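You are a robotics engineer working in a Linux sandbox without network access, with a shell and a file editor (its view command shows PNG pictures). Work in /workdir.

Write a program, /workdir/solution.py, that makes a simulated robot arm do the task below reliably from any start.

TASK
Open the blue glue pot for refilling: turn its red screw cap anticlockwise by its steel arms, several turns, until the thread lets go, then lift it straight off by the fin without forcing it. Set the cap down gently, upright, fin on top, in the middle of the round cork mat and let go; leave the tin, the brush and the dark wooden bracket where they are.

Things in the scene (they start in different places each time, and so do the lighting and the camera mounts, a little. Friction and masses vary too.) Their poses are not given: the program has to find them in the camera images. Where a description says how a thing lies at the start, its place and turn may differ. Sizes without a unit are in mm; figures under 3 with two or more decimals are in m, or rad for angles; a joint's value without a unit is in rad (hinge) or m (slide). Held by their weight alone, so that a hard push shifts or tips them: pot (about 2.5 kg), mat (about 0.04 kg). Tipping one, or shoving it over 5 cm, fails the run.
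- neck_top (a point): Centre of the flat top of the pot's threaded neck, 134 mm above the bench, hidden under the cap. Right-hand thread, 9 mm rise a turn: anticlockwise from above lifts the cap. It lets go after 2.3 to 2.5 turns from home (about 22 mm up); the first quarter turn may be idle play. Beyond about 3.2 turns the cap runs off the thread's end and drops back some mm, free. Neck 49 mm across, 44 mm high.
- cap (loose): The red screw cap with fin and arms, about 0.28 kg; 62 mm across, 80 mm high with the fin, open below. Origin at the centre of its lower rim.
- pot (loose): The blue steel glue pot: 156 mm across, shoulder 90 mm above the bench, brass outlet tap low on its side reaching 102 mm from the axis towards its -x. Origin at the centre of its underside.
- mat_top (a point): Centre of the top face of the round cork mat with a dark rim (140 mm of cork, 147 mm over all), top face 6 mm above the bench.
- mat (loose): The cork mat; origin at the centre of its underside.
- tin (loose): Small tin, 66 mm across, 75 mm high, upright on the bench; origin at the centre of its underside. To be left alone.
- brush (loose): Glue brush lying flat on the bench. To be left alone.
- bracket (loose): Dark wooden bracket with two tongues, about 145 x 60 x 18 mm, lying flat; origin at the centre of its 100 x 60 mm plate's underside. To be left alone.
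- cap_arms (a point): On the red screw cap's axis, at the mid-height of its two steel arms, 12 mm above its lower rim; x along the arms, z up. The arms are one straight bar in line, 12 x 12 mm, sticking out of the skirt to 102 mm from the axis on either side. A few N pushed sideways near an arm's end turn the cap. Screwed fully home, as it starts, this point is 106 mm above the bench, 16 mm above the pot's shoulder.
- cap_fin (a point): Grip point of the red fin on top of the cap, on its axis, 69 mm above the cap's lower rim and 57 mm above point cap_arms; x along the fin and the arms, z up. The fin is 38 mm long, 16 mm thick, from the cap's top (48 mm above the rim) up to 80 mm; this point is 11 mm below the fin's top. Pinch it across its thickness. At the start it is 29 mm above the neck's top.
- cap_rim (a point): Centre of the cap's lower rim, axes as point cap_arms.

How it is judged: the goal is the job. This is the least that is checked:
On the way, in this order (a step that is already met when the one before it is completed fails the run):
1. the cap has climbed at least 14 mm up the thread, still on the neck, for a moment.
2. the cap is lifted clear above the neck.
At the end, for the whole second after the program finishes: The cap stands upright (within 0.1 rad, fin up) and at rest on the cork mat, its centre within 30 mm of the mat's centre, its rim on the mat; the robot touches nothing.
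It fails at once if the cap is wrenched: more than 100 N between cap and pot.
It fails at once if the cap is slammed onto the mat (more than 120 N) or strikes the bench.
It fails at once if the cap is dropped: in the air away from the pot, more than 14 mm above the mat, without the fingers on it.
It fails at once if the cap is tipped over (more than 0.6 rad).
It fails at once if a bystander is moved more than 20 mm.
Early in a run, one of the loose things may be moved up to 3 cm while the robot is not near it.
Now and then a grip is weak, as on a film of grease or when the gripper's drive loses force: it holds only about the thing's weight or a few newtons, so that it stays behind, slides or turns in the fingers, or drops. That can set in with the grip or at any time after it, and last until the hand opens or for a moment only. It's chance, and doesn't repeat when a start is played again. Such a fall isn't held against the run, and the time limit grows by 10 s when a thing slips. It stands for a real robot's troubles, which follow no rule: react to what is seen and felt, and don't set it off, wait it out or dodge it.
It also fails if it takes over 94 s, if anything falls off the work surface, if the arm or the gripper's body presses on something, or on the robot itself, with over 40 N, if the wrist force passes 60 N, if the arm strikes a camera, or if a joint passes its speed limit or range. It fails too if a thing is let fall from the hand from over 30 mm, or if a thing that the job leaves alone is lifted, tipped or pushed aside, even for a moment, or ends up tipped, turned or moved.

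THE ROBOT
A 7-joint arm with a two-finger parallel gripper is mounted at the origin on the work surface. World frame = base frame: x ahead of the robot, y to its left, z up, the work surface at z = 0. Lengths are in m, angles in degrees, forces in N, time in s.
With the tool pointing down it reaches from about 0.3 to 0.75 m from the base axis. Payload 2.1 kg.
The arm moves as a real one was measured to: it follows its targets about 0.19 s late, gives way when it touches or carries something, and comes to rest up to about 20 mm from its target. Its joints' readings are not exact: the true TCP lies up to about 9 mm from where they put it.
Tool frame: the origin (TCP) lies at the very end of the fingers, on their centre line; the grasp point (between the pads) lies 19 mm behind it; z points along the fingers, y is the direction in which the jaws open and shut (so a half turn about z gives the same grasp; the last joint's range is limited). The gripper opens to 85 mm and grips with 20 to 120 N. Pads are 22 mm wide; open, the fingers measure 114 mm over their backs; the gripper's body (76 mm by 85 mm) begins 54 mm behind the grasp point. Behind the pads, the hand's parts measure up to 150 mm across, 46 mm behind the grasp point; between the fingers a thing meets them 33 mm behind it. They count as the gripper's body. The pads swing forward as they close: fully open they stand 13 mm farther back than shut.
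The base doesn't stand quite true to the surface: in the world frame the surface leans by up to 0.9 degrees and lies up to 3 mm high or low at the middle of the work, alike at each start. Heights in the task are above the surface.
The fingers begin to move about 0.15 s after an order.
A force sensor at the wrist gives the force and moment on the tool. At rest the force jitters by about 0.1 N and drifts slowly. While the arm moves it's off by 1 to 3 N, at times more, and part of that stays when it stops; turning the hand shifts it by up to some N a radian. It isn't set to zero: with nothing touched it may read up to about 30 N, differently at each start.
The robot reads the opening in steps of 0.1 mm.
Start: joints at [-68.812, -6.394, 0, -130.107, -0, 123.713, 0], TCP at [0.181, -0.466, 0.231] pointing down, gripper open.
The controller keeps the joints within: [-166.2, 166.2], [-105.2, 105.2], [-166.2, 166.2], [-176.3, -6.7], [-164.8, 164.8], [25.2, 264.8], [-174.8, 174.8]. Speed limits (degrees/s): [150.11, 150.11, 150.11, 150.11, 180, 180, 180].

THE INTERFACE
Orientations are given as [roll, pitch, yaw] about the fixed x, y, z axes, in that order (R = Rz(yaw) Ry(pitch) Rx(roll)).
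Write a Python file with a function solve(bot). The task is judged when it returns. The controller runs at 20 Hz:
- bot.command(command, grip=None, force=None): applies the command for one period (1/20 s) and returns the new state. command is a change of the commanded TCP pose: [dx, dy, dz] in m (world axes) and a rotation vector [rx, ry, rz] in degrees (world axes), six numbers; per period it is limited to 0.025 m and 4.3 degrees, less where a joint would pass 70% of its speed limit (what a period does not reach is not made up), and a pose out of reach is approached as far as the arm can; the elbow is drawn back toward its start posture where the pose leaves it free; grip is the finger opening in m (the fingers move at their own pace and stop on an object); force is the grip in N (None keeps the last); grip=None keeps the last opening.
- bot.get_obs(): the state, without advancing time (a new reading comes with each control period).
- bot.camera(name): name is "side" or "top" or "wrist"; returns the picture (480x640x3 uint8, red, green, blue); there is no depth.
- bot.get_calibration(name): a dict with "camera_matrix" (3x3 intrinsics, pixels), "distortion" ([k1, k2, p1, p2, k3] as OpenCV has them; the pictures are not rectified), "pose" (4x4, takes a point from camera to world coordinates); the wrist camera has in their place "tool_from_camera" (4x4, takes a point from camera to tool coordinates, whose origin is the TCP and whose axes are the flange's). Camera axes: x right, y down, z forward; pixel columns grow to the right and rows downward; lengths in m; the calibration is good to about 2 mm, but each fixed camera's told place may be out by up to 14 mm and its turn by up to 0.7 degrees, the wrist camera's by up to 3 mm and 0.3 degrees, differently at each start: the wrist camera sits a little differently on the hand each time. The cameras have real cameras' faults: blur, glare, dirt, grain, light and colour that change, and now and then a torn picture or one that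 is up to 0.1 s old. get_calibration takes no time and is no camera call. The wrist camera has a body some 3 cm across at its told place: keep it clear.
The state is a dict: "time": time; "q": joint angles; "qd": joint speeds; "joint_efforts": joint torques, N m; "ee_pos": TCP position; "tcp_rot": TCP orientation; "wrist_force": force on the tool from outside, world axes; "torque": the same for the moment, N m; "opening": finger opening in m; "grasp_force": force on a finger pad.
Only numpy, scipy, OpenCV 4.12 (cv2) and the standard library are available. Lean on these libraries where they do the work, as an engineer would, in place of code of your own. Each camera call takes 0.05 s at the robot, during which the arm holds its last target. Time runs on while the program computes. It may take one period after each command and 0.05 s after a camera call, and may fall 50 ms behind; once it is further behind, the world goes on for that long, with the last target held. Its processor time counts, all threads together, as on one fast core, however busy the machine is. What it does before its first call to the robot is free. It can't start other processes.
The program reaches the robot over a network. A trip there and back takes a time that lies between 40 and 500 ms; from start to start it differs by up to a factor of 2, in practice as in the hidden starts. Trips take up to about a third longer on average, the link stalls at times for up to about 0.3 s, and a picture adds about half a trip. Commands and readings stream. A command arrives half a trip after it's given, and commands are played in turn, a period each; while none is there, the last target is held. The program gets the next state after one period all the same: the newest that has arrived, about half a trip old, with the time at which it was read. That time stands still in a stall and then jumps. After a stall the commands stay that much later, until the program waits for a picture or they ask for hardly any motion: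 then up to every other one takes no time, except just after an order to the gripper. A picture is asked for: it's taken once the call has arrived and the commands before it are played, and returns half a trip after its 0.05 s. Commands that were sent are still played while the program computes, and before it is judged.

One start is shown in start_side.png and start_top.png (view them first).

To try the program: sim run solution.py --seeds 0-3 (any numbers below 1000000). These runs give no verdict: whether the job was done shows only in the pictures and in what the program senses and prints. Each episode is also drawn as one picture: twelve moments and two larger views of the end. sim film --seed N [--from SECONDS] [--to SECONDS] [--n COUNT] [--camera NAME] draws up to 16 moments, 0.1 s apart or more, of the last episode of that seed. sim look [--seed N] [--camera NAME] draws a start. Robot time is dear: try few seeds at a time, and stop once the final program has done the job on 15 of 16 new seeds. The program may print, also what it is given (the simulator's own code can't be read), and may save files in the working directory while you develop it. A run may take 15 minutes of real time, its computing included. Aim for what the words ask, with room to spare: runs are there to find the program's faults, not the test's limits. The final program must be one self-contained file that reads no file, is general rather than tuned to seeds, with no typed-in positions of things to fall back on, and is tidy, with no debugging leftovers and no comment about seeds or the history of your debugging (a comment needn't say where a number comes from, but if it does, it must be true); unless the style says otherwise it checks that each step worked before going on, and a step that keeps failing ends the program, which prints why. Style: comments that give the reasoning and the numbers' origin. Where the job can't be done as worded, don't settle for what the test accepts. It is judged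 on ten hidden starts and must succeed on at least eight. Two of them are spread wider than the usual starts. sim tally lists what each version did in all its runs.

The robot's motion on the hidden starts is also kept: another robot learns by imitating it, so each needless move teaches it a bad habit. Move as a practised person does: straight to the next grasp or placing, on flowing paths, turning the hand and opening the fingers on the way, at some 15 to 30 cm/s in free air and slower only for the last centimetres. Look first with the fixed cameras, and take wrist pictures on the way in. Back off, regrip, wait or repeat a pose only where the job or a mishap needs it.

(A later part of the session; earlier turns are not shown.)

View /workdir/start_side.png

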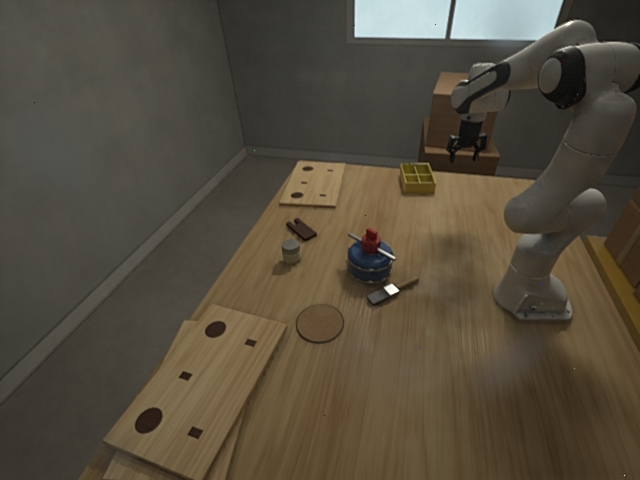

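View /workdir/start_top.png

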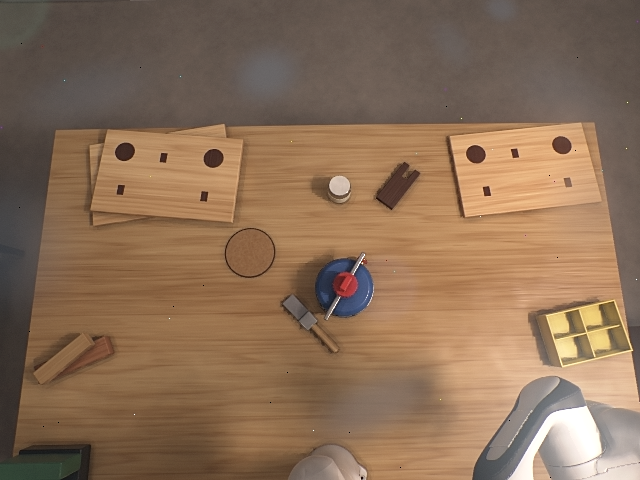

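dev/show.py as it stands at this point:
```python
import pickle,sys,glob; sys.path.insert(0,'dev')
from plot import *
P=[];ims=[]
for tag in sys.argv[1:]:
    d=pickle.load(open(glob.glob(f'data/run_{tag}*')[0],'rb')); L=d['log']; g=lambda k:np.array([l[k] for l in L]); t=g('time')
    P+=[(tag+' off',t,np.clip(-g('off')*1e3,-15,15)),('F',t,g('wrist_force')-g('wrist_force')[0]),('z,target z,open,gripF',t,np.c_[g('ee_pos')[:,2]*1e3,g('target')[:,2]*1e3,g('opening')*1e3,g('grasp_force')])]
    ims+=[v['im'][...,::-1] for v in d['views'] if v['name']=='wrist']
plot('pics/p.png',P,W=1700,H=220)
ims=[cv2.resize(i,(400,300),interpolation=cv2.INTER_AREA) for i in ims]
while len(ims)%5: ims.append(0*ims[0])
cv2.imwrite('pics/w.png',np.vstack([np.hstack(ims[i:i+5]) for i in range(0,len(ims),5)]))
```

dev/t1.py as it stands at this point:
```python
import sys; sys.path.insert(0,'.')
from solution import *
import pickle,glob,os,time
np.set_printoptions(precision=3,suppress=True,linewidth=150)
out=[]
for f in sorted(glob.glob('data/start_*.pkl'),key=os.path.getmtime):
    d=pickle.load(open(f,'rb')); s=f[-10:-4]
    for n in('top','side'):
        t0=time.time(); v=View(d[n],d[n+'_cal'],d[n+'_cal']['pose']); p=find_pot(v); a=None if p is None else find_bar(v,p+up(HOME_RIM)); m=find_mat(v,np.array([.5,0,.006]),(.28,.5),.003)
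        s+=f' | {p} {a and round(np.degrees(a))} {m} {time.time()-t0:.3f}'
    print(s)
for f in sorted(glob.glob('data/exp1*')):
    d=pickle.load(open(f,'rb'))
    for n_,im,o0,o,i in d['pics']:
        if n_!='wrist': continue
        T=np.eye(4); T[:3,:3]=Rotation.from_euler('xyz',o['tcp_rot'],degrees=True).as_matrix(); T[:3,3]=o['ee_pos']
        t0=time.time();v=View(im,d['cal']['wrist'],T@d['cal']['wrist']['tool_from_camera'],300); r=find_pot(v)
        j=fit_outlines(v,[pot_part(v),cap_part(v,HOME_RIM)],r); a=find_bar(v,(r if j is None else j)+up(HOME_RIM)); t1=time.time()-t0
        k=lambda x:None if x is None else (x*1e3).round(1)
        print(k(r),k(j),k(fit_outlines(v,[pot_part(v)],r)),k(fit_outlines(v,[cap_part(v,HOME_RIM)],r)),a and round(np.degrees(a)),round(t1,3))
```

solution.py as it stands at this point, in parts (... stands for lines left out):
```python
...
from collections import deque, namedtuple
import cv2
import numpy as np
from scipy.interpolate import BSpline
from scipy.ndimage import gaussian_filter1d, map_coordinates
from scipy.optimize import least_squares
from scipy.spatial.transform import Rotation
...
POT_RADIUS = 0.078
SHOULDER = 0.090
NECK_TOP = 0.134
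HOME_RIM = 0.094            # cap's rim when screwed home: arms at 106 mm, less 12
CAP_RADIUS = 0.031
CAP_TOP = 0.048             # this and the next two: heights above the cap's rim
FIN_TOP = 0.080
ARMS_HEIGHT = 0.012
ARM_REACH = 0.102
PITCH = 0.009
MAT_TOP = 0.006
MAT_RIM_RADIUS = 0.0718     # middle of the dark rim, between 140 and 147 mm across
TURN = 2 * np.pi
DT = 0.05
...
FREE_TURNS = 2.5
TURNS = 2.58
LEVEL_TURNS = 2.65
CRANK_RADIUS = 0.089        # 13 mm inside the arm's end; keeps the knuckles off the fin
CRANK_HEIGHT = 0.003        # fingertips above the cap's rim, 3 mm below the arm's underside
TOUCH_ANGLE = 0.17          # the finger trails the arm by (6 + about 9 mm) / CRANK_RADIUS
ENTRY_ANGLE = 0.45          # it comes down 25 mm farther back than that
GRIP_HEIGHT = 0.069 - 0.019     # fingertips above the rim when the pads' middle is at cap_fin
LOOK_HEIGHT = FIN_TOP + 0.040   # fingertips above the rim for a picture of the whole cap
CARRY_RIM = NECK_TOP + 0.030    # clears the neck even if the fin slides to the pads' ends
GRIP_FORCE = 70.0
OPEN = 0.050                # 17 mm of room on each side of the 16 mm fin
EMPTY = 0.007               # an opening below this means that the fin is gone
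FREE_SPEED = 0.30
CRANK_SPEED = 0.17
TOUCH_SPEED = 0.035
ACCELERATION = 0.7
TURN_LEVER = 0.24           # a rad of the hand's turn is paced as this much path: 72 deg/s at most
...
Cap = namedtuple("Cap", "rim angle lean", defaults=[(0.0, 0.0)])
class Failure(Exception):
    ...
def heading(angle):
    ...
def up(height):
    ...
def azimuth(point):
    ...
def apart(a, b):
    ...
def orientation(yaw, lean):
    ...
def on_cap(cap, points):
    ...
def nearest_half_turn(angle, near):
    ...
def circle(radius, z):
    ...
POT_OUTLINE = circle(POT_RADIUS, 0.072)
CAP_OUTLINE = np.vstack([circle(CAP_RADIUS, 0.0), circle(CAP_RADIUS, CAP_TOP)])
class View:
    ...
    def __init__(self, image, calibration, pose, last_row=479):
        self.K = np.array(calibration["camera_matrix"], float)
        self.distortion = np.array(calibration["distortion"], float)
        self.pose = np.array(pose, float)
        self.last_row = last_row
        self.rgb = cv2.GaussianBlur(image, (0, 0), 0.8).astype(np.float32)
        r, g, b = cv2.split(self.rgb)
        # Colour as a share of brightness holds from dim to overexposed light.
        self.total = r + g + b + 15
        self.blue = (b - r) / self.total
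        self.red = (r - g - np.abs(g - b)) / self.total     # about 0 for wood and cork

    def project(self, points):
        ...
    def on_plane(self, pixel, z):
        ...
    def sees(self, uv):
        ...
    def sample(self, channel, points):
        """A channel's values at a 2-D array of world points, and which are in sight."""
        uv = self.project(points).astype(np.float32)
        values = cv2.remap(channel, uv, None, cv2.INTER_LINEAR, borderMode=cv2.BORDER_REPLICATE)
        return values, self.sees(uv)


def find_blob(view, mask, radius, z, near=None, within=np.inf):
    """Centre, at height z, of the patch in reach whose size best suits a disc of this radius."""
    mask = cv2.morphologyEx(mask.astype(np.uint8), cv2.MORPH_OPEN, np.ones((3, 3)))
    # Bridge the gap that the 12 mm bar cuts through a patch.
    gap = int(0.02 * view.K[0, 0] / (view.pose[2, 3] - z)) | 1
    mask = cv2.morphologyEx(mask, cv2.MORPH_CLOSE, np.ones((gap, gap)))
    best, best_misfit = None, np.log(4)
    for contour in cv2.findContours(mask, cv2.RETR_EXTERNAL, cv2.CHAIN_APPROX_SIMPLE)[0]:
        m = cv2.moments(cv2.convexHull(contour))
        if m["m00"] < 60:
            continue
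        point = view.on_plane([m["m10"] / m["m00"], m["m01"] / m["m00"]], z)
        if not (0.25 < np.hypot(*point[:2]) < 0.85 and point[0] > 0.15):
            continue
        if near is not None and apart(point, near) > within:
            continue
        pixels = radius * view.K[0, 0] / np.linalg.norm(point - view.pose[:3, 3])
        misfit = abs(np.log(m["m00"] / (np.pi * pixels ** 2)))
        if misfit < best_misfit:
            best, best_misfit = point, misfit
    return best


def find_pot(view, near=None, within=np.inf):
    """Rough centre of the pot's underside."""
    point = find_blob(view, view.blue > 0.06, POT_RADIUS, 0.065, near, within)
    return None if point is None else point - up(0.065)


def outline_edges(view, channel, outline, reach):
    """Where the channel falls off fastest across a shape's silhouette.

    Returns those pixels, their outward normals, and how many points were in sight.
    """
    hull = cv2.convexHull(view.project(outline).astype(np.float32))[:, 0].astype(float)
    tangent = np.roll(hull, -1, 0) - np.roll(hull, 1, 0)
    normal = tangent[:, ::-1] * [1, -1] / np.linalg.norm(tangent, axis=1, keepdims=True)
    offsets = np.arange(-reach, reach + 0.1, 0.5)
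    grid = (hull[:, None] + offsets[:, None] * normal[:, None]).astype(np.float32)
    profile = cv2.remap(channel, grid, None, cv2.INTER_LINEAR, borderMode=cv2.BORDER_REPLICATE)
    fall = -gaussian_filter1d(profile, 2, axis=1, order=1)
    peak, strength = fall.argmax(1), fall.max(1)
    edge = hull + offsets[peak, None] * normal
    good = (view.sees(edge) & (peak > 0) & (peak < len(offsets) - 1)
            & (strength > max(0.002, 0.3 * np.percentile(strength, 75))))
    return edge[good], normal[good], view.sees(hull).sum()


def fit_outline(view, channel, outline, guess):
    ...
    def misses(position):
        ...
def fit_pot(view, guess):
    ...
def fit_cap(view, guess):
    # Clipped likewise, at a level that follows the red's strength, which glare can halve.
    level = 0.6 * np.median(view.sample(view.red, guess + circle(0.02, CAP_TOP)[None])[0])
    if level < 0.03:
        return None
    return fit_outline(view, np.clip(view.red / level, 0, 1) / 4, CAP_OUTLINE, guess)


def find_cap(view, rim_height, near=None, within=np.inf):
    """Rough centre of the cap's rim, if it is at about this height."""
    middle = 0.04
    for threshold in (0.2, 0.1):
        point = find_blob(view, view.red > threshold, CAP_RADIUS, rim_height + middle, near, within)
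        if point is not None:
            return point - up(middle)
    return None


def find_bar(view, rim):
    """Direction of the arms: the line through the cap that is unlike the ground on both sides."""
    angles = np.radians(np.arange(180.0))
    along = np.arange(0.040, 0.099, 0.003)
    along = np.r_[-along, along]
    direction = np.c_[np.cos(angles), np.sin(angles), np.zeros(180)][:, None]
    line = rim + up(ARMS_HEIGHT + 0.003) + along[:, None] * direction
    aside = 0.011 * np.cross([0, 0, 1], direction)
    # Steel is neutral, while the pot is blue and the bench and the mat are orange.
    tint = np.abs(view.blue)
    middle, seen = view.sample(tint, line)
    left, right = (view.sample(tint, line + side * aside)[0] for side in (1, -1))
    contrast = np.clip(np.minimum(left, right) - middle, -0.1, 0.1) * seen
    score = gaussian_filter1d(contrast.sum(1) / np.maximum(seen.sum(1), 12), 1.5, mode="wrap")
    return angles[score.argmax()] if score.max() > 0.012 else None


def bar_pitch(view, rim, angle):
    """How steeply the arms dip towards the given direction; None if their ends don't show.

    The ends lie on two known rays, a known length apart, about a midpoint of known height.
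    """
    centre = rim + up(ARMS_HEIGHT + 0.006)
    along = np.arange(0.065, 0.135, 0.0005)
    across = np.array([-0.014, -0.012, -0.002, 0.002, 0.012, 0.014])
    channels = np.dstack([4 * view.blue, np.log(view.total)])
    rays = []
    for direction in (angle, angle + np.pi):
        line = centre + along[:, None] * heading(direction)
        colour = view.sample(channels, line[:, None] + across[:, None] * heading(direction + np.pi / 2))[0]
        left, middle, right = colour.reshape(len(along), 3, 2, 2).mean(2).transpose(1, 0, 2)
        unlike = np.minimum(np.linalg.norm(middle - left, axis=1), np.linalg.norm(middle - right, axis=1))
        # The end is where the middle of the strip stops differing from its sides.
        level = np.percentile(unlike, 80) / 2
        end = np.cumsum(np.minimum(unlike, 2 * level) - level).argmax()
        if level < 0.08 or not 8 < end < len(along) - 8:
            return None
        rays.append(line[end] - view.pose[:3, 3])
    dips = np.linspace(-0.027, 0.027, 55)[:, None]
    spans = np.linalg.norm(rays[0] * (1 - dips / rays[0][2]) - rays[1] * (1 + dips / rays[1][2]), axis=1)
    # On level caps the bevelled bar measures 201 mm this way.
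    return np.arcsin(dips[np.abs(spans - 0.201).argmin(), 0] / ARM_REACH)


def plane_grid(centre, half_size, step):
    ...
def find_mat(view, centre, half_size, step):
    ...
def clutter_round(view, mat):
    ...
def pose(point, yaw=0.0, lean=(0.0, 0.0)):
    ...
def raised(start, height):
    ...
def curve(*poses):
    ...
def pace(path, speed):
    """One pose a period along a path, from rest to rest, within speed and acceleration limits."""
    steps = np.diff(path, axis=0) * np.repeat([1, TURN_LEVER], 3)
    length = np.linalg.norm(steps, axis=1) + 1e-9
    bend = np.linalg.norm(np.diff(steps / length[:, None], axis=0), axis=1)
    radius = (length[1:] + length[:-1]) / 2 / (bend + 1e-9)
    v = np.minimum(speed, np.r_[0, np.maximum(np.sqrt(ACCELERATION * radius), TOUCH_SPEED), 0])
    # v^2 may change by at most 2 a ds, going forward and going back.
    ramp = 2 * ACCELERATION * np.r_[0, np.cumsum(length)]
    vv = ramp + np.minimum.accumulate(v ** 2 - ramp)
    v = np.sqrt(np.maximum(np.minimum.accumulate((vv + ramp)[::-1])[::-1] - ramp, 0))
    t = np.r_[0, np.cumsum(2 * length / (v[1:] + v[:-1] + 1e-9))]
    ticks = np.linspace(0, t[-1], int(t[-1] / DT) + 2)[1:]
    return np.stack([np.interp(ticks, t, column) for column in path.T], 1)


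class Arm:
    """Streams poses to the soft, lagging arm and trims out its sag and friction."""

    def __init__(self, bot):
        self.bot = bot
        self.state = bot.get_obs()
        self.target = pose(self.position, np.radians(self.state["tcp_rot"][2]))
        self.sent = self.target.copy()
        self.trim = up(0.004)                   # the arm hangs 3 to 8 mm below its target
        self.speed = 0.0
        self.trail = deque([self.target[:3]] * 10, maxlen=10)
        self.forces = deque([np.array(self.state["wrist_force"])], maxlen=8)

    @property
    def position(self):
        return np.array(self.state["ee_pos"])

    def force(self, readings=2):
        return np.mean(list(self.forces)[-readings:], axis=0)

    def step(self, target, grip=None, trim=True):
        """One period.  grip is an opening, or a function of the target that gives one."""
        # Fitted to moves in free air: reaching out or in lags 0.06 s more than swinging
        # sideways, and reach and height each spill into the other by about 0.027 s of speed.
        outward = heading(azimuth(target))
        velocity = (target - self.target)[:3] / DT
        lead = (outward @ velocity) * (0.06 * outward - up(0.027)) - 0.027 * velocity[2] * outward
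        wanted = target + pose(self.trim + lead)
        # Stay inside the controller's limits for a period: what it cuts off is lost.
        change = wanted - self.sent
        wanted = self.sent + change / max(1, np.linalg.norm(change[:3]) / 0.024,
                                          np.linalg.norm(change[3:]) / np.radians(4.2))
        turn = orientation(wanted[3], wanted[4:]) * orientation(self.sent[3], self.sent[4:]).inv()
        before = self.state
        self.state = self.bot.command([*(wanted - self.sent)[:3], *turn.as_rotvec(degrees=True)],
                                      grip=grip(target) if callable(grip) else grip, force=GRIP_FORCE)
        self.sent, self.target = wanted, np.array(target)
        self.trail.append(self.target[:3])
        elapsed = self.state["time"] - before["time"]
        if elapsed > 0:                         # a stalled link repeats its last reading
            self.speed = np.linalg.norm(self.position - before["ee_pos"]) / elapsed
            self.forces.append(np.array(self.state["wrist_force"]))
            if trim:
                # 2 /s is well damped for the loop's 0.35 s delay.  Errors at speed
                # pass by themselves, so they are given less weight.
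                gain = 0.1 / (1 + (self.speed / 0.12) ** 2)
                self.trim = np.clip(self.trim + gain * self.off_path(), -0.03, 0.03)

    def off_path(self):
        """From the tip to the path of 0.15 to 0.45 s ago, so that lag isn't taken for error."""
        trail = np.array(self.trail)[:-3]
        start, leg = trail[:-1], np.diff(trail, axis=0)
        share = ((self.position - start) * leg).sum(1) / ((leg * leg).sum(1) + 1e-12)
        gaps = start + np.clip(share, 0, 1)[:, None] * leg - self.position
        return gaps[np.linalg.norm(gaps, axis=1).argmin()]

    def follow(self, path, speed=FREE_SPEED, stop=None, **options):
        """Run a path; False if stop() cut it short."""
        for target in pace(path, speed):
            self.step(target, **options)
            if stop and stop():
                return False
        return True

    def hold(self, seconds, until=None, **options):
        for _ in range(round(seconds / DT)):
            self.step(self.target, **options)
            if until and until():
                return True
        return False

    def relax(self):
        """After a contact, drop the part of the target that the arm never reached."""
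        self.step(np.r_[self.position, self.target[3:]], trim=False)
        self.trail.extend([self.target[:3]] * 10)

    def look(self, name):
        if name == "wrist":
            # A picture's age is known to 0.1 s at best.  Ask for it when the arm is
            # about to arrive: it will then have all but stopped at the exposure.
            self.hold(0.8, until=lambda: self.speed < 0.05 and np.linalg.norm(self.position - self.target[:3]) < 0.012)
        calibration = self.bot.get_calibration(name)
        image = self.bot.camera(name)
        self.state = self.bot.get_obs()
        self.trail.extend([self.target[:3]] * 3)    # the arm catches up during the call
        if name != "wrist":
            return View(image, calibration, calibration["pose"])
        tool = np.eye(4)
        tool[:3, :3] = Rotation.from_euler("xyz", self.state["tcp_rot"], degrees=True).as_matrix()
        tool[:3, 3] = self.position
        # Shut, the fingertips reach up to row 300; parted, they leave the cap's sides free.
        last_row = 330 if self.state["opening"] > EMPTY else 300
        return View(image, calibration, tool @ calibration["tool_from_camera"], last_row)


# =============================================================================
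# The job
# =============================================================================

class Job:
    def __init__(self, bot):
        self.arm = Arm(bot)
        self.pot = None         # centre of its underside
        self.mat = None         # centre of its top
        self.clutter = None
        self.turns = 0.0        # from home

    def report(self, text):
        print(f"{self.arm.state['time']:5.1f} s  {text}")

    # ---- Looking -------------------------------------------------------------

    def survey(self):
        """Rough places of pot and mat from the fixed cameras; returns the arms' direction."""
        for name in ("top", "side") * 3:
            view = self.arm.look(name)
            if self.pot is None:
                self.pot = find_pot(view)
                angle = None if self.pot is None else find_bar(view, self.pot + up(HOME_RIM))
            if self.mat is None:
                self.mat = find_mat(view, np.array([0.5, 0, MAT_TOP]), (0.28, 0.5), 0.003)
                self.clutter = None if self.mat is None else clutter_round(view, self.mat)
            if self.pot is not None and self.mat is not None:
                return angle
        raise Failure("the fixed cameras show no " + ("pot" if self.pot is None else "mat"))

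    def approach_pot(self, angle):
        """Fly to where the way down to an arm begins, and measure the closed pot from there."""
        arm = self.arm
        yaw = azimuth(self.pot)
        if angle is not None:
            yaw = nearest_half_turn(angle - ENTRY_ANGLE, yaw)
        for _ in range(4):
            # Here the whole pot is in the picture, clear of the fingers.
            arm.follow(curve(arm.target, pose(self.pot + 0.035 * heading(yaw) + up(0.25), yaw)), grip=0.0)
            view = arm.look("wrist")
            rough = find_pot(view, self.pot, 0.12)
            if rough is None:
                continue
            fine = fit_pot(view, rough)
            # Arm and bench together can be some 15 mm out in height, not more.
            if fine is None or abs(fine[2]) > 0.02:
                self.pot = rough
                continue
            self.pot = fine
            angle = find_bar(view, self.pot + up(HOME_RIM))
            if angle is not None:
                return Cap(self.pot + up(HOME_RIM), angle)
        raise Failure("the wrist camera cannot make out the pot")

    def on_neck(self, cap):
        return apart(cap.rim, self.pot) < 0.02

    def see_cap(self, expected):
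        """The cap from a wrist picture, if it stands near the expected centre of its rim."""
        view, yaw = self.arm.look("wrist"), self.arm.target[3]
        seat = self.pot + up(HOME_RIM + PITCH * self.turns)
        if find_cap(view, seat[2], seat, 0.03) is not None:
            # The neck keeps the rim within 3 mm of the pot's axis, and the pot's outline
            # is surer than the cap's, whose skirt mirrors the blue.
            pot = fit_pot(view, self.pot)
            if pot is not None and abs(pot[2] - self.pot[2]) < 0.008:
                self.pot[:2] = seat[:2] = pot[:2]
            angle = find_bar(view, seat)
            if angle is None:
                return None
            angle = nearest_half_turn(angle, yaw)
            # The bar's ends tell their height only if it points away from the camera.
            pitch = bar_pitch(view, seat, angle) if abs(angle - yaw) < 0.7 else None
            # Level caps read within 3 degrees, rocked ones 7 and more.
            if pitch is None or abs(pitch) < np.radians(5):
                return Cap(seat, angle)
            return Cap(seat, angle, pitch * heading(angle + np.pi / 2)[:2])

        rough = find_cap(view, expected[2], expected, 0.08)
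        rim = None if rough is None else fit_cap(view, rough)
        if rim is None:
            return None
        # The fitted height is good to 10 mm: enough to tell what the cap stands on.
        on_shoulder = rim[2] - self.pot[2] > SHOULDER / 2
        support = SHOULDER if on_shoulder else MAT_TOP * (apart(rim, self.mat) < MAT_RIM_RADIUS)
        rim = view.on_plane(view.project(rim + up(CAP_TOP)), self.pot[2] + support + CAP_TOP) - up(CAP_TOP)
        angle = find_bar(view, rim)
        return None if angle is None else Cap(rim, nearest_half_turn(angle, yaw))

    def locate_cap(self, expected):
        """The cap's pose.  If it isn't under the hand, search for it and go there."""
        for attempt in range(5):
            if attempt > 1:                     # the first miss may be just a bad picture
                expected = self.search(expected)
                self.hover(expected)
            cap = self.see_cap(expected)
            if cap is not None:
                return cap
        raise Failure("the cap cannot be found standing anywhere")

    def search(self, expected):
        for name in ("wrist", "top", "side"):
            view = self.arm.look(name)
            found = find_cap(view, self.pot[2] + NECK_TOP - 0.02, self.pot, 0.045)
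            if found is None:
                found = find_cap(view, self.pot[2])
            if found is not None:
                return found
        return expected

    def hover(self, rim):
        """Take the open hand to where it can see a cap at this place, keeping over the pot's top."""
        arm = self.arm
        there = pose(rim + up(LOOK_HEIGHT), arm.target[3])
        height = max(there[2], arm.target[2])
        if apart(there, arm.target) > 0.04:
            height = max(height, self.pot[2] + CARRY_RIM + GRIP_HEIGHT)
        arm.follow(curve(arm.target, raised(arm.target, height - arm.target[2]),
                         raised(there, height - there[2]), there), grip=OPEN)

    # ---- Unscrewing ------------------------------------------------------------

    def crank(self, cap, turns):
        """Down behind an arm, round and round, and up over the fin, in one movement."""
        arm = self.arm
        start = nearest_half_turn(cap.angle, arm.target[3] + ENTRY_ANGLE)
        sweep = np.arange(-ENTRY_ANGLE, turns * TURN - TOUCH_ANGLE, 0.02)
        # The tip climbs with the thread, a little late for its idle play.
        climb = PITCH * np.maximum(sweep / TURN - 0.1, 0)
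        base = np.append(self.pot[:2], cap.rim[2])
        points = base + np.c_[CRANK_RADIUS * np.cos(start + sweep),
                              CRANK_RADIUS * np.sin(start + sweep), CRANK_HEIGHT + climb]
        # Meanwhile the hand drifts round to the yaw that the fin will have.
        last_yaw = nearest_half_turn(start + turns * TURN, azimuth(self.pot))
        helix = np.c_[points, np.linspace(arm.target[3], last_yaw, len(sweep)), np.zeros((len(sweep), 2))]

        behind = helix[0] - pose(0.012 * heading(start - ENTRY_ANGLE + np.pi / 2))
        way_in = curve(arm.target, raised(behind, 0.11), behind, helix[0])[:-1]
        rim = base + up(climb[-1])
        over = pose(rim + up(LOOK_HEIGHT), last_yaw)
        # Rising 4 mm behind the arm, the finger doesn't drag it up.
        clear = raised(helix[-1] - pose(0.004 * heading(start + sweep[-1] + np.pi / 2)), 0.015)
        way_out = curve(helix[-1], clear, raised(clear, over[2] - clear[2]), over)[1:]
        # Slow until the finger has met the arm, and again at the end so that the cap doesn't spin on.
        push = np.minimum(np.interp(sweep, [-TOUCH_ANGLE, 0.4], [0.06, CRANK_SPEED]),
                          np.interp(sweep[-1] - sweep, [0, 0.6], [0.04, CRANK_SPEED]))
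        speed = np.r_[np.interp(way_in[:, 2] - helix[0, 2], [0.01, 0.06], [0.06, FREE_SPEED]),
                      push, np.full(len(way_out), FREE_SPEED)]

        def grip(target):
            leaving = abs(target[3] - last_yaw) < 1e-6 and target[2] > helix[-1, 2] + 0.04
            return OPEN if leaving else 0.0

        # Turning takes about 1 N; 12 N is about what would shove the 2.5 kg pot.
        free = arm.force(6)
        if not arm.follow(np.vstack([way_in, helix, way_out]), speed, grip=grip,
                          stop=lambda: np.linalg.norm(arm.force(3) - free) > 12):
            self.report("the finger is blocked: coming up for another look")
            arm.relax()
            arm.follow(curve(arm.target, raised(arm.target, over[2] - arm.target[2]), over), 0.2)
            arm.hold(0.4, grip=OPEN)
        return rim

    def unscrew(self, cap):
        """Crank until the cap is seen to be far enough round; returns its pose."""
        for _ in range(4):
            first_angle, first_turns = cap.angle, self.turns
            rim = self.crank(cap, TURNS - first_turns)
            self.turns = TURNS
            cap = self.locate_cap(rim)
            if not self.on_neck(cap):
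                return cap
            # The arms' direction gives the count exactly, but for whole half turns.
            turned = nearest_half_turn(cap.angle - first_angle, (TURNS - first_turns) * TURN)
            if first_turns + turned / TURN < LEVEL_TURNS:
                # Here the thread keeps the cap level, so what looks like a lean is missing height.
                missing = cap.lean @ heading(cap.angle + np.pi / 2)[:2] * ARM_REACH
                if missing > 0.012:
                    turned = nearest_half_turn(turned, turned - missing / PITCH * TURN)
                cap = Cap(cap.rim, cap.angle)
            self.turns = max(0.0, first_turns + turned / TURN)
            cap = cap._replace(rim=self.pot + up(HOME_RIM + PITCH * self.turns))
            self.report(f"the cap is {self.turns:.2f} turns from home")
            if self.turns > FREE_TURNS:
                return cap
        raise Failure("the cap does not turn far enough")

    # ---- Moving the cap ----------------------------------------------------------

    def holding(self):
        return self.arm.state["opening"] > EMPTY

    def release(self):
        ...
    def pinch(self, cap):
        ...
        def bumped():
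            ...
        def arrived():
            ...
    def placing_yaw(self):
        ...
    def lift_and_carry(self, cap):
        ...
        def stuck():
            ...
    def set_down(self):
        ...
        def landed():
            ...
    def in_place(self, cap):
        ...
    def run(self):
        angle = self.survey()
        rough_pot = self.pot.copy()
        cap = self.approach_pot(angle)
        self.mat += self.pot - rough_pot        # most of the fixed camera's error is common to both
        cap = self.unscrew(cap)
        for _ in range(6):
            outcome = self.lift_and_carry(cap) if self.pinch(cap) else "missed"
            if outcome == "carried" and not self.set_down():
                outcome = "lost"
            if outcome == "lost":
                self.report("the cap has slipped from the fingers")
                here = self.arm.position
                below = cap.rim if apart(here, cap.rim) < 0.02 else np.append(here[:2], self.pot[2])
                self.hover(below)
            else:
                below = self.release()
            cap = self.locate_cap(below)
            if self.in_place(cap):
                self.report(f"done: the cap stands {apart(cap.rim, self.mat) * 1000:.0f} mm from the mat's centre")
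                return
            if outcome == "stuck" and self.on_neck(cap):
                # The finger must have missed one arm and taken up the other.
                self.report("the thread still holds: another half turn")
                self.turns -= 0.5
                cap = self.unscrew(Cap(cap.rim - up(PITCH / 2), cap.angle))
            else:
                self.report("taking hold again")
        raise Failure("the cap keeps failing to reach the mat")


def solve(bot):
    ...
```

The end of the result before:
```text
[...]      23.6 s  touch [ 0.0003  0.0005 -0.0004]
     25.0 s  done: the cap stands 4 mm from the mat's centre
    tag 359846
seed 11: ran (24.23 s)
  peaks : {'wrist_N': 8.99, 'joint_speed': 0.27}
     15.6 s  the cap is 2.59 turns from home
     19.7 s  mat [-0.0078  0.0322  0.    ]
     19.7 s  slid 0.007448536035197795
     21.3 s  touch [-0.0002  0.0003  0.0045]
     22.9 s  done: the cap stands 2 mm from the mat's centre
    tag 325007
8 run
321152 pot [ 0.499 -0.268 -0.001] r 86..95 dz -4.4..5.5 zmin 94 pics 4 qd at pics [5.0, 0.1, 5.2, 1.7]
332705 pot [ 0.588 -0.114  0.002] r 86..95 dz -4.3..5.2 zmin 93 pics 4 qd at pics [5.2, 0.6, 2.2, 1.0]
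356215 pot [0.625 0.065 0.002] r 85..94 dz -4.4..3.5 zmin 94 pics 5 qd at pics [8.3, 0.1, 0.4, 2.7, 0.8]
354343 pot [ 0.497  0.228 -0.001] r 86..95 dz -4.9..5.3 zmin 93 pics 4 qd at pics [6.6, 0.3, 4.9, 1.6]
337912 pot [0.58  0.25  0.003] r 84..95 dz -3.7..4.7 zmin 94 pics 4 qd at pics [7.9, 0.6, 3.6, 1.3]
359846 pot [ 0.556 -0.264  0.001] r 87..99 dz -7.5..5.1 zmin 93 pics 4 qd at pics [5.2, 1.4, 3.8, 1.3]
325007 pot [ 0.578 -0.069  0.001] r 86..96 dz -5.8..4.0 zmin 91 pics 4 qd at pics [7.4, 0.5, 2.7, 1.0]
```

```bash
cd /workdir; python3 dev/show.py 356215 313440; sim film --seed 6 --from 4 --to 16 --n 16 --camera wrist
```

View /workdir/pics/w.png

```text
picture: /workdir/pics/part_2_6.png
```

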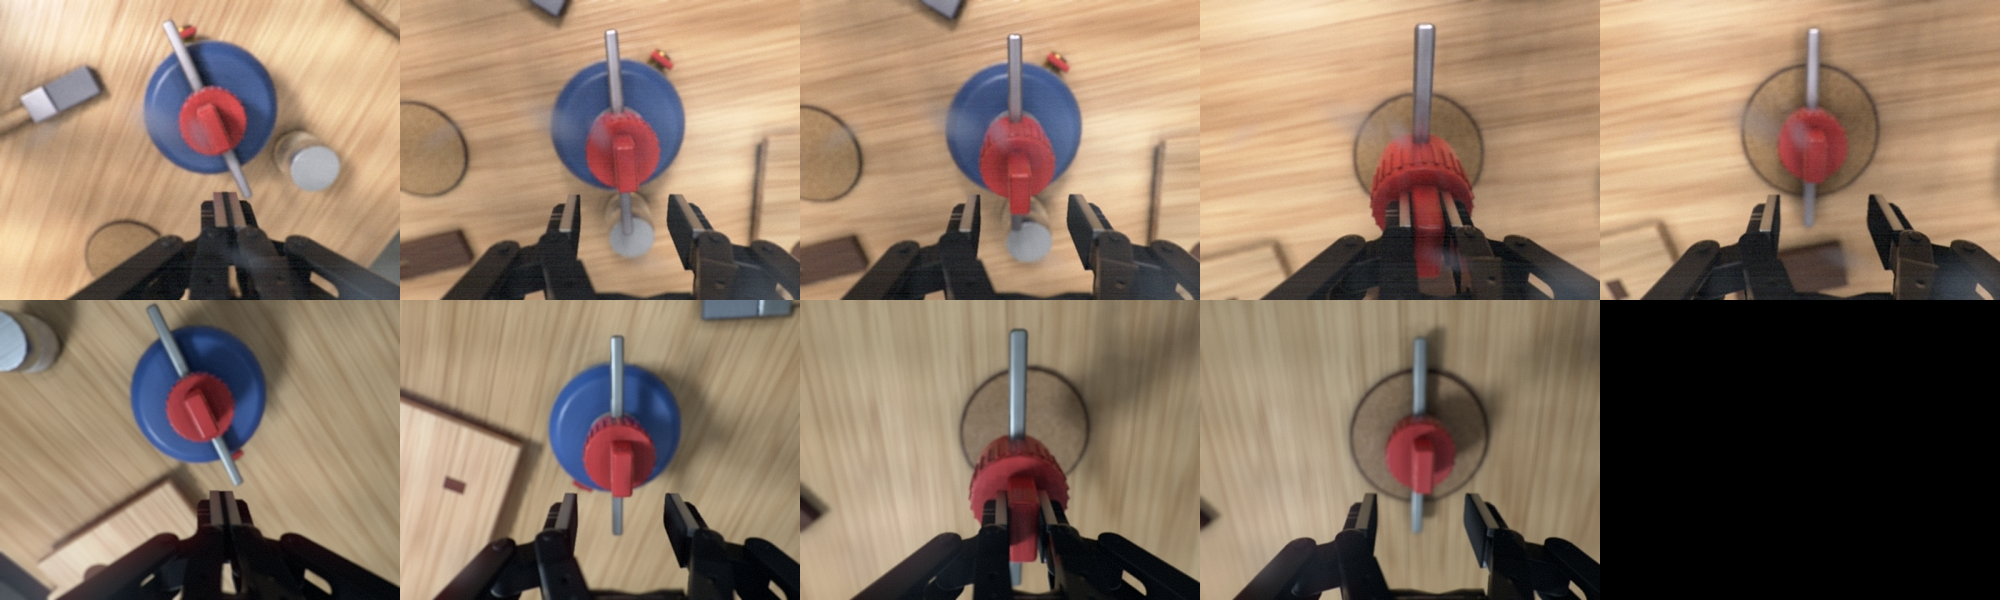

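```bash
cd /workdir; cat > dev/t3.py <<'E'
import sys; sys.path.insert(0,'.')
from solution import *
import pickle,glob,time
np.set_printoptions(precision=1,suppress=True,linewidth=150)
T={'336690':[0,2.308,2.417,2.497,2.544,2.589,2.631,2.678]+[2.6]*9,'348799':[0,2.311,2.425,2.503,2.556,2.606,2.661]+[2.6]*9}
for f in sorted(glob.glob('data/*run_*')):
    d=pickle.load(open(f,'rb')); pot=None; out=[]
    for k,w in enumerate([v for v in d['views'] if v['name']=='wrist']):
        st=w['state']; yaw=np.radians(st['tcp_rot'][2]); v=View(w['im'],w['cal'],w['pose'],330 if k else 300)
        if k==0:
            g=find_pot(v,st['ee_pos'],.15); pot=fit_pot(v,g)
            if pot is None: print('NOPOT',f,g*1e3,find_pot(v)*1e3,[fit_pot(v,g+np.random.randn(3)*.001) for i in range(4)]); pot=g
            continue
        if apart(st['ee_pos'],pot)>.06 or st['opening']<.04: continue
        p=fit_pot(v,pot); seat=(np.r_[p[:2],pot[2]] if p is not None else pot)+up(.094+.009*(T[f[-10:-4]][k] if 'step' in f else 2.59))
        if 'step' in f: seat[2]+=p[2]-pot[2]
        g=find_cap(v,seat[2],seat,.03); a=find_bar(v,seat); a=nearest_half_turn(a,yaw); b=bar_pitch(v,seat,a)
        out.append(f"{'' if p is not None else 'NOPOT'}({b and round(np.degrees(b))} {(g-seat)@heading(a)*1e3:.1f})")
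    print(f[5:-4],' '.join(out))
E
python3 dev/t3.py
```

```text
run_313440 (3 2.8)
run_318454 (1 1.3)
run_321152 (2 1.5)
run_325007 (0.0 2.1)
run_332705 (1 -2.1)
run_336690 (1 0.9) (1 -16.2)
run_337912 (-1 -3.0)
run_346063 (0.0 0.2)
run_348799 (2 -1.0)
run_354343 (-3 -1.3)
run_356215 (12 -0.9) (6 4.4)
run_359846 (1 -1.4)
steprun_336690 (-1 -3.2) (5 0.0) (1 1.5) (None 0.6) (-1 -12.9) (-2 -11.6) (-2 -10.4) (7 -0.2) (7 1.1) (8 10.6) (None -0.9) (None -0.8) (12 3.4) (13 9.2) (14 3.6)
steprun_348799 (-1 -2.1) (0.0 -3.2) (-1 -1.9) (1 -1.1) (0.0 -0.0) (3 0.8) (10 0.7) (-6 -8.8) (-6 -8.4) (-7 -9.9) (-8 -7.0) (13 2.7)
```

```bash
cd /workdir; cat > dev/t5.py <<'E'
import sys; sys.path.insert(0,'.')
from solution import *
import pickle,glob,time
ims=[]
for t,k in ((313440,0),(356215,0),(336690,2),(336690,4),(346063,1),(318454,0)):
    w=[v for v in pickle.load(open(f'data/run_{t}.pkl','rb'))['views'] if v['name']=='wrist'][k]
    v=View(w['im'],w['cal'],w['pose'],300); print(find_pot(v),w['state']['ee_pos'])
    o=w['im'][...,::-1]//2; o[v.blue>.06,0]=255; o[v.red>.1,1]=120; o[v.red>.2,2]=255; ims.append(o)
cv2.imwrite('pics/w.png',np.vstack([np.hstack(ims[:3]),np.hstack(ims[3:])]))
E
python3 dev/t5.py
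```

View /workdir/pics/w.png

```text
[ 6.21340131e-01  4.91891527e-01 -5.55111512e-17] [0.59005822 0.2337363  0.24875572]
[0.62400027 0.06913141 0.        ] [0.63406295 0.04450954 0.24857248]
[0.55750792 0.05523802 0.        ] [0.55908639 0.05783887 0.23498547]
None [ 0.64561388 -0.12517659  0.1335036 ]
[0.58752656 0.18571775 0.        ] [0.59222636 0.18202906 0.23450434]
[ 0.45402873 -0.27759299  0.        ] [ 0.47546687 -0.2675101   0.25035579]
```

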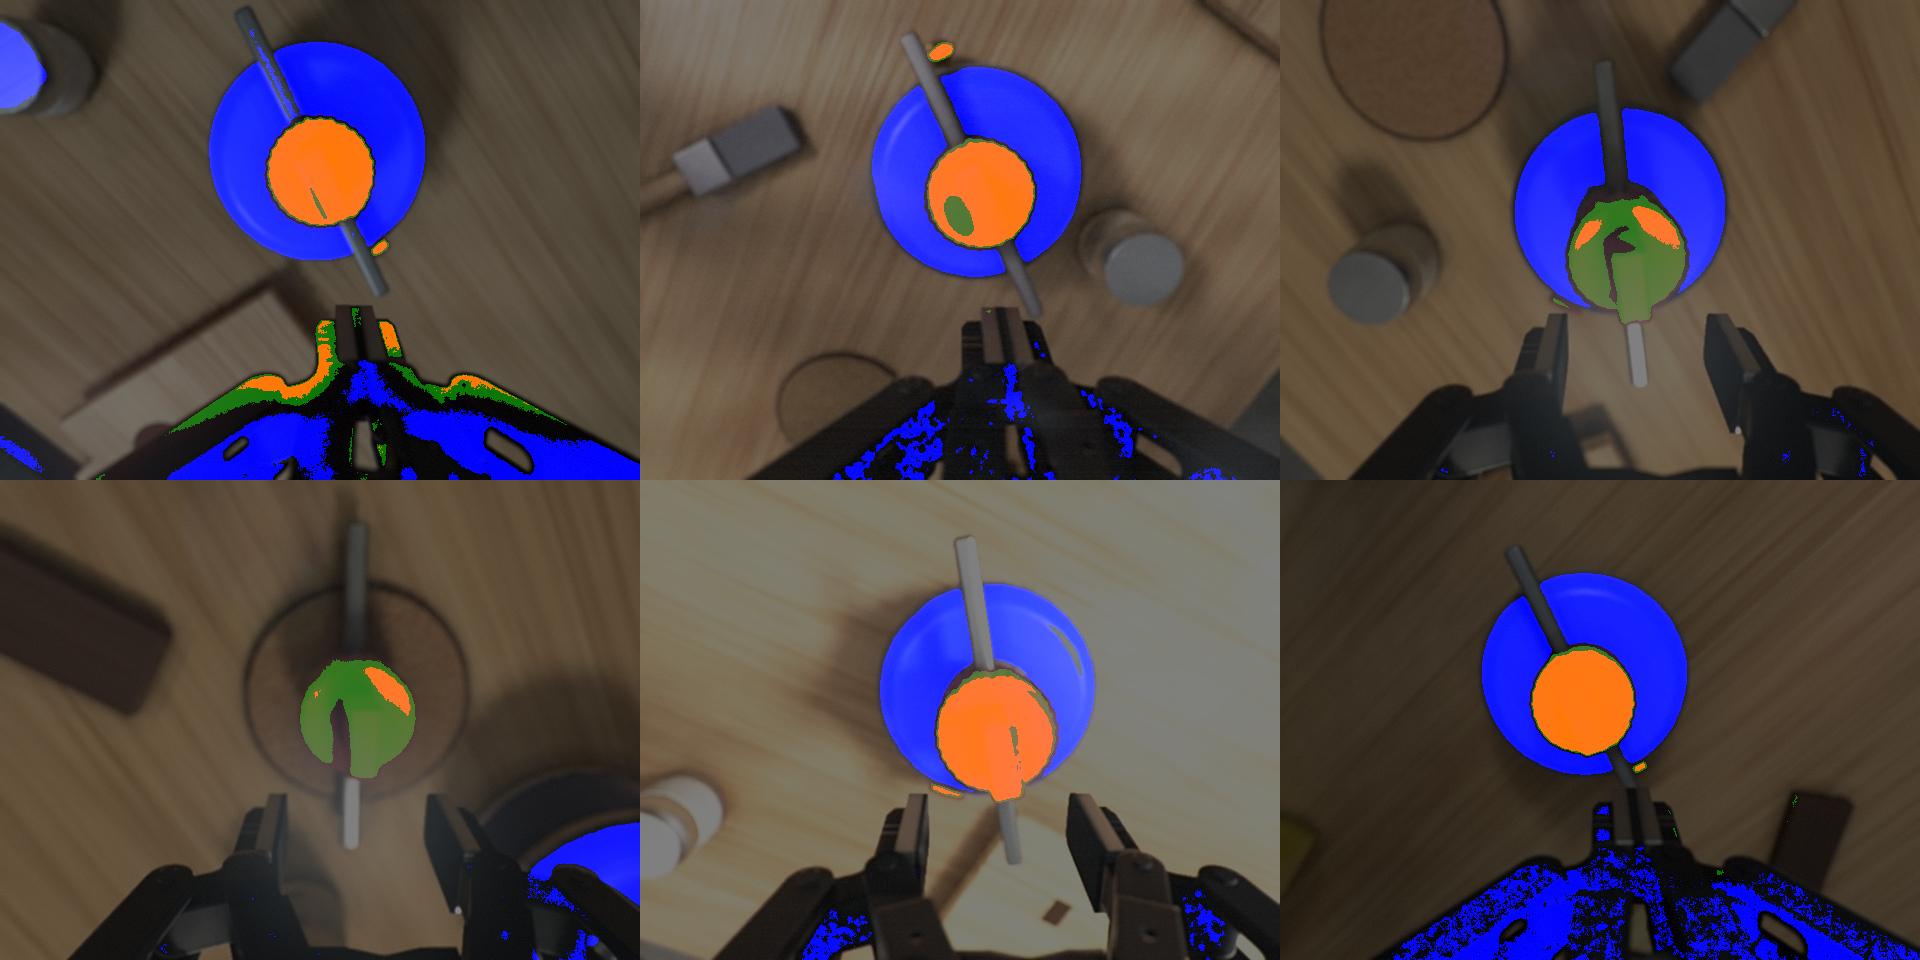

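```bash
cd /workdir; python3 - <<'E'
exec(open('dev/ed.py').read())
between("def find_blob","def outline_edges",'''def patches(view, channel, thresholds, gap):
    """Moments of the convex hulls of a channel's patches, bridging gaps of so many pixels."""
    for threshold in thresholds:
        mask = (channel[:view.last_row] > threshold).astype(np.uint8)
        mask = cv2.morphologyEx(mask, cv2.MORPH_OPEN, np.ones((3, 3)))
        mask = cv2.morphologyEx(mask, cv2.MORPH_CLOSE, np.ones((gap, gap)))
        for contour in cv2.findContours(mask, cv2.RETR_EXTERNAL, cv2.CHAIN_APPROX_SIMPLE)[0]:
            yield cv2.moments(cv2.convexHull(contour))


def find_blob(view, channel, thresholds, radius, z, near, within):
    """Centre, at height z, of the patch in reach whose size best suits a disc of this radius."""
    best, best_misfit = None, np.log(3)
    # The 12 mm bar cuts the pot's patch in two.
    gap = int(0.02 * view.K[0, 0] / (view.pose[2, 3] - z)) | 1
    for m in patches(view, channel, thresholds, gap):
        if m["m00"] < 60:
            continue
        point = view.on_plane([m["m10"] / m["m00"], m["m01"] / m["m00"]], z)
        in_reach = 0.25 < np.hypot(*point[:2]) < 0.85 and point[0] > 0.15
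        if not in_reach or (near is not None and apart(point, near) > within):
            continue
        pixels = radius * view.K[0, 0] / np.linalg.norm(point - view.pose[:3, 3])
        misfit = abs(np.log(m["m00"] / (np.pi * pixels ** 2)))
        if misfit < best_misfit:
            best, best_misfit = point, misfit
    return best


def find_pot(view, near=None, within=None):
    """Rough centre of the pot's underside.  Of two thresholds, the lower is for glare."""
    middle = 0.065
    point = find_blob(view, view.blue, (0.04, 0.12), POT_RADIUS, middle, near, within)
    return None if point is None else point - up(middle)


def find_cap(view, rim_height, near=None, within=None):
    """Rough centre of the cap's rim, if it is at about this height."""
    middle = 0.04
    point = find_blob(view, view.red, (0.08, 0.2), CAP_RADIUS, rim_height + middle, near, within)
    return None if point is None else point - up(middle)


''')
i=s.rindex("def find_cap"); s=s[:i]+s[s.index("def find_bar"):]
rep("self.total = r + g + b + 15","self.total = r + g + b + 25")
rep('''        if level < 0.08 or not 8 < end < len(along) - 8:
            return None
''','''        # Over the grey tin or brush the steel fades out early, so only an end over wood counts.
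        if level < 0.08 or not 8 < end < len(along) - 16 or middle[end + 8:end + 16, 0].mean() > -0.3:
            return None
''')
rep('''                self.pot = find_pot(view)
                angle = None if self.pot is None else find_bar(view, self.pot + up(HOME_RIM))
''','''                pot = find_pot(view)
                if pot is not None and find_cap(view, HOME_RIM, pot, 0.05) is not None:
                    self.pot, angle = pot, find_bar(view, pot + up(HOME_RIM))
''')
between("    def unscrew","    # ---- Moving the cap",'''    def recount(self, cap, turns):
        """Take this count of turns, less the half turns by which the cap is seen to be too low.

        The thread keeps a cap level, so what looks like a dip of the far arm is missing height.
        """
        missing = max(0.0, cap.lean @ heading(cap.angle + np.pi / 2)[:2]) * ARM_REACH
        self.turns = max(0.0, turns - round(2 * missing / PITCH) / 2)

    def unscrew(self, cap):
        """Crank until the cap is seen to be far enough round; returns its pose."""
        for _ in range(4):
            first_angle, first_turns = cap.angle, self.turns
            self.turns = TURNS
            cap = self.locate_cap(self.crank(first_angle, first_turns))
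            if not self.on_neck(cap):
                return cap
            # The arms' direction gives the count exactly, but for whole half turns.
            turned = nearest_half_turn(cap.angle - first_angle, (TURNS - first_turns) * TURN)
            self.turns = first_turns + turned / TURN
            if self.turns < TURNS - 0.04:       # the arm didn't stay with the finger
                self.recount(cap, self.turns)
            self.report(f"the cap is {self.turns:.2f} turns from home")
            if self.turns > FREE_TURNS:
                return cap if self.turns > LEVEL_TURNS else Cap(cap.rim, cap.angle)
        raise Failure("the cap does not turn far enough")

''')
rep('''    def crank(self, cap, turns):
        """Down behind an arm, round and round, and up over the fin, in one movement."""
        arm = self.arm
        start = nearest_half_turn(cap.angle, arm.target[3] + ENTRY_ANGLE)''','''    def crank(self, angle, done):
        """Down behind an arm, round and round, and up over the fin, in one movement.

        The cap starts at this angle, with so many turns done.  Returns where its rim should end.
        """
        arm = self.arm
        turns = TURNS - done
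        start = nearest_half_turn(angle, arm.target[3] + ENTRY_ANGLE)''')
rep("base = np.append(self.pot[:2], cap.rim[2])","base = self.pot + up(HOME_RIM + PITCH * done)")
rep("raised(behind, 0.11), behind","raised(behind, 0.12), behind")
rep('''                # The finger must have missed one arm and taken up the other.
                self.report("the thread still holds: another half turn")
                self.turns -= 0.5
                cap = self.unscrew(Cap(cap.rim - up(PITCH / 2), cap.angle))''','''                # The finger must have lost one arm and taken up the other, at least once.
                self.report("the thread still holds: turning on")
                self.recount(cap, self.turns)
                self.turns = min(self.turns, counted - 0.5)
                cap = self.unscrew(cap)''')
rep('''                self.recount(cap, self.turns)
                self.turns = min(self.turns, counted - 0.5)
''','''                self.turns = max(0.0, self.turns - max(0.5, turns_too_low(cap)))
''')
between("    def recount","    def unscrew","")
rep("self.recount(cap, self.turns)","self.turns = max(0.0, self.turns - turns_too_low(cap))")
rep('''class Job:''','''def turns_too_low(cap):
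    """The thread keeps a cap level, so what looks like a dip of its far arm is missing height."""
    missing = max(0.0, cap.lean @ heading(cap.angle + np.pi / 2)[:2]) * ARM_REACH
    return round(2 * missing / PITCH) / 2


class Job:''')
rep("self.turns = first_turns + turned / TURN\n","self.turns = first_turns + turned / TURN\n")
save()
E
python3 dev/t3.py; sed -i '/^for f in sorted(glob.glob(.data.exp1/,$d' dev/t1.py; sed -i 's/{time.time()-t0:.3f}/cap={p is not None and find_cap(v,HOME_RIM,p,.05) is not None} {time.time()-t0:.3f}/' dev/t1.py; python3 dev/t1.py
cat > dev/t6.py <<'E'
import sys; sys.path.insert(0,'.')
import solution; from solution import *
import pickle,glob
mm=cv2.minMaxLoc; last=[0,0]
def spy(s):
    r=mm(s); t=s.copy(); cv2.circle(t,r[3],8,0,-1); last[:]=r[1],t.max(); return r
cv2.minMaxLoc=spy
for n in ('top','side'):
    o=[]
    for f in sorted(glob.glob('data/start_*')):
        d=pickle.load(open(f,'rb')); find_mat(View(d[n],d[n+'_cal'],d[n+'_cal']['pose']),np.array([.5,0,.006]),(.28,.5),.003); o.append('%.2f/%.2f'%tuple(last))
    print(n,*o)
o=[]
for f in sorted(glob.glob('data/run_*')):
    for w in pickle.load(open(f,'rb'))['views']:
        if w['name']=='wrist' and .007<w['state']['opening']<.03:
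            find_mat(View(w['im'],w['cal'],w['pose'],330),np.r_[w['state']['ee_pos'][:2],.007],(.07,.07),.002); o.append('%.2f/%.2f'%tuple(last))
print('wrist',*o)
E
python3 dev/t6.py
```

```text
run_313440 (3 6.0)
run_318454 (1 2.8)
run_321152 (2 4.4)
run_325007 (1 5.1)
run_332705 (1 -2.0)
run_336690 (1 1.7) (1 2.1)
run_337912 (-1 -0.1)
run_346063 (None 3.4)
run_348799 (2 0.8)
run_354343 (-3 1.4)
run_356215 (None -0.8) (None 3.8)
run_359846 (1 1.9)
steprun_336690 (-1 -3.2) (None 0.1) (None 3.8) (None 2.1) (-1 4.4) (-2 -0.8) (-2 -0.7) (7 1.3) (7 4.3) (None 10.3) (None -2.8) (None -2.7) (None 6.7) (None 9.2) (None 6.7)
steprun_348799 (-1 0.1) (0.0 -3.2) (-1 -1.9) (1 -1.1) (-1 3.4) (3 0.9) (10 2.6) (-5 -9.0) (-7 -8.3) (-7 -9.9) (-8 -7.0) (12 1.7)
318454 | [ 0.449 -0.247 -0.   ] 162 [0.525 0.132 0.006] cap=True 0.061 | [ 0.452 -0.232  0.   ] None [0.531 0.114 0.006] cap=True 0.049
346063 | [ 0.591  0.201 -0.   ] 178 [ 0.534 -0.234  0.006] cap=True 0.045 | [ 0.57   0.231 -0.   ] None [ 0.522 -0.216  0.006] cap=True 0.045
348799 | [ 0.384  0.198 -0.   ] 30 [ 0.399 -0.156  0.006] cap=True 0.062 | [0.387 0.228 0.   ] None [ 0.399 -0.153  0.006] cap=True 0.046
336690 | [ 0.571  0.07  -0.   ] 27 [ 0.636 -0.126  0.006] cap=True 0.044 | [ 0.567  0.11  -0.   ] None [0.585 0.021 0.006] cap=True 0.040
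332705 | [ 0.584 -0.1   -0.   ] 98 [0.537 0.123 0.006] cap=True 0.036 | [ 0.582 -0.066  0.   ] None [0.54  0.129 0.006] cap=True 0.035
321152 | [ 0.489 -0.252 -0.   ] 28 [0.591 0.279 0.006] cap=True 0.034 | [ 0.498 -0.239  0.   ] None [0.597 0.285 0.006] cap=True 0.037
356215 | [ 0.617  0.075 -0.   ] 141 [ 0.588 -0.219  0.006] cap=True 0.035 | [ 0.614  0.093 -0.   ] None [ 0.591 -0.213  0.006] cap=True 0.045
354343 | [ 0.492  0.231 -0.   ] 99 [ 0.585 -0.264  0.006] cap=True 0.064 | [ 0.484  0.221 -0.   ] 99 [ 0.579 -0.279  0.006] cap=True 0.038
313440 | [ 0.569  0.205 -0.   ] 77 [ 0.453 -0.27   0.006] cap=True 0.030 | [ 0.575  0.214 -0.   ] 78 [ 0.459 -0.258  0.006] cap=True 0.035
337912 | [ 0.587  0.268 -0.   ] 92 [ 0.531 -0.117  0.006] cap=True 0.034 | [ 0.563  0.307 -0.   ] None [ 0.519 -0.084  0.006] cap=True 0.030
359846 | [ 0.552 -0.246 -0.   ] 51 [0.483 0.096 0.006] cap=True 0.035 | [ 0.546 -0.191 -0.   ] None [0.483 0.117 0.006] cap=True 0.031
325007 | [ 0.558 -0.059 -0.   ] 11 [0.477 0.12  0.006] cap=True 0.029 | [ 0.591 -0.057  0.   ] None [0.507 0.117 0.006] cap=True 0.028
338068 | [ 0.443  0.286 -0.   ] 65 [ 0.582 -0.264  0.006] cap=True 0.033 | [ 0.445  0.283 -0.   ] 67 [ 0.594 -0.27   0.006] cap=True 0.033
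356585 | [ 0.531 -0.024 -0.   ] 100 [0.507 0.222 0.006] cap=True 0.031 | [ 0.509 -0.009 -0.   ] 99 [0.486 0.21  0.006] cap=True 0.030
352562 | [ 0.438  0.28  -0.   ] 122 [ 0.654 -0.102  0.006] cap=True 0.040 | [0.45  0.281 0.   ] None [ 0.666 -0.114  0.006] cap=True 0.033
334252 | [ 0.567  0.143 -0.   ] 22 [ 0.477 -0.162  0.006] cap=True 0.047 | [ 0.553  0.16  -0.   ] None [ 0.471 -0.153  0.006] cap=True 0.034
top 0.78/0.34 0.77/0.39 0.69/0.42 0.38/0.20 0.82/0.33 0.86/0.49 0.84/0.30 0.88/0.27 0.83/0.42 0.83/0.18 0.62/0.35 0.73/0.27 0.84/0.40 0.73/0.35 0.79/0.31 0.90/0.26
side 0.25/0.17 0.48/0.13 0.45/0.19 0.32/0.14 0.56/0.14 0.41/0.28 0.16/0.15 0.44/0.19 0.31/0.24 0.25/0.14 0.25/0.17 0.40/0.20 0.28/0.20 0.22/0.20 0.62/0.20 0.55/0.11
wrist 0.52/0.11 0.36/0.11 0.39/0.12 0.37/0.11 0.62/0.09 0.48/0.09 0.53/0.09 0.47/0.09 0.44/0.17 0.49/0.14 0.31/0.06 0.53/0.15
```

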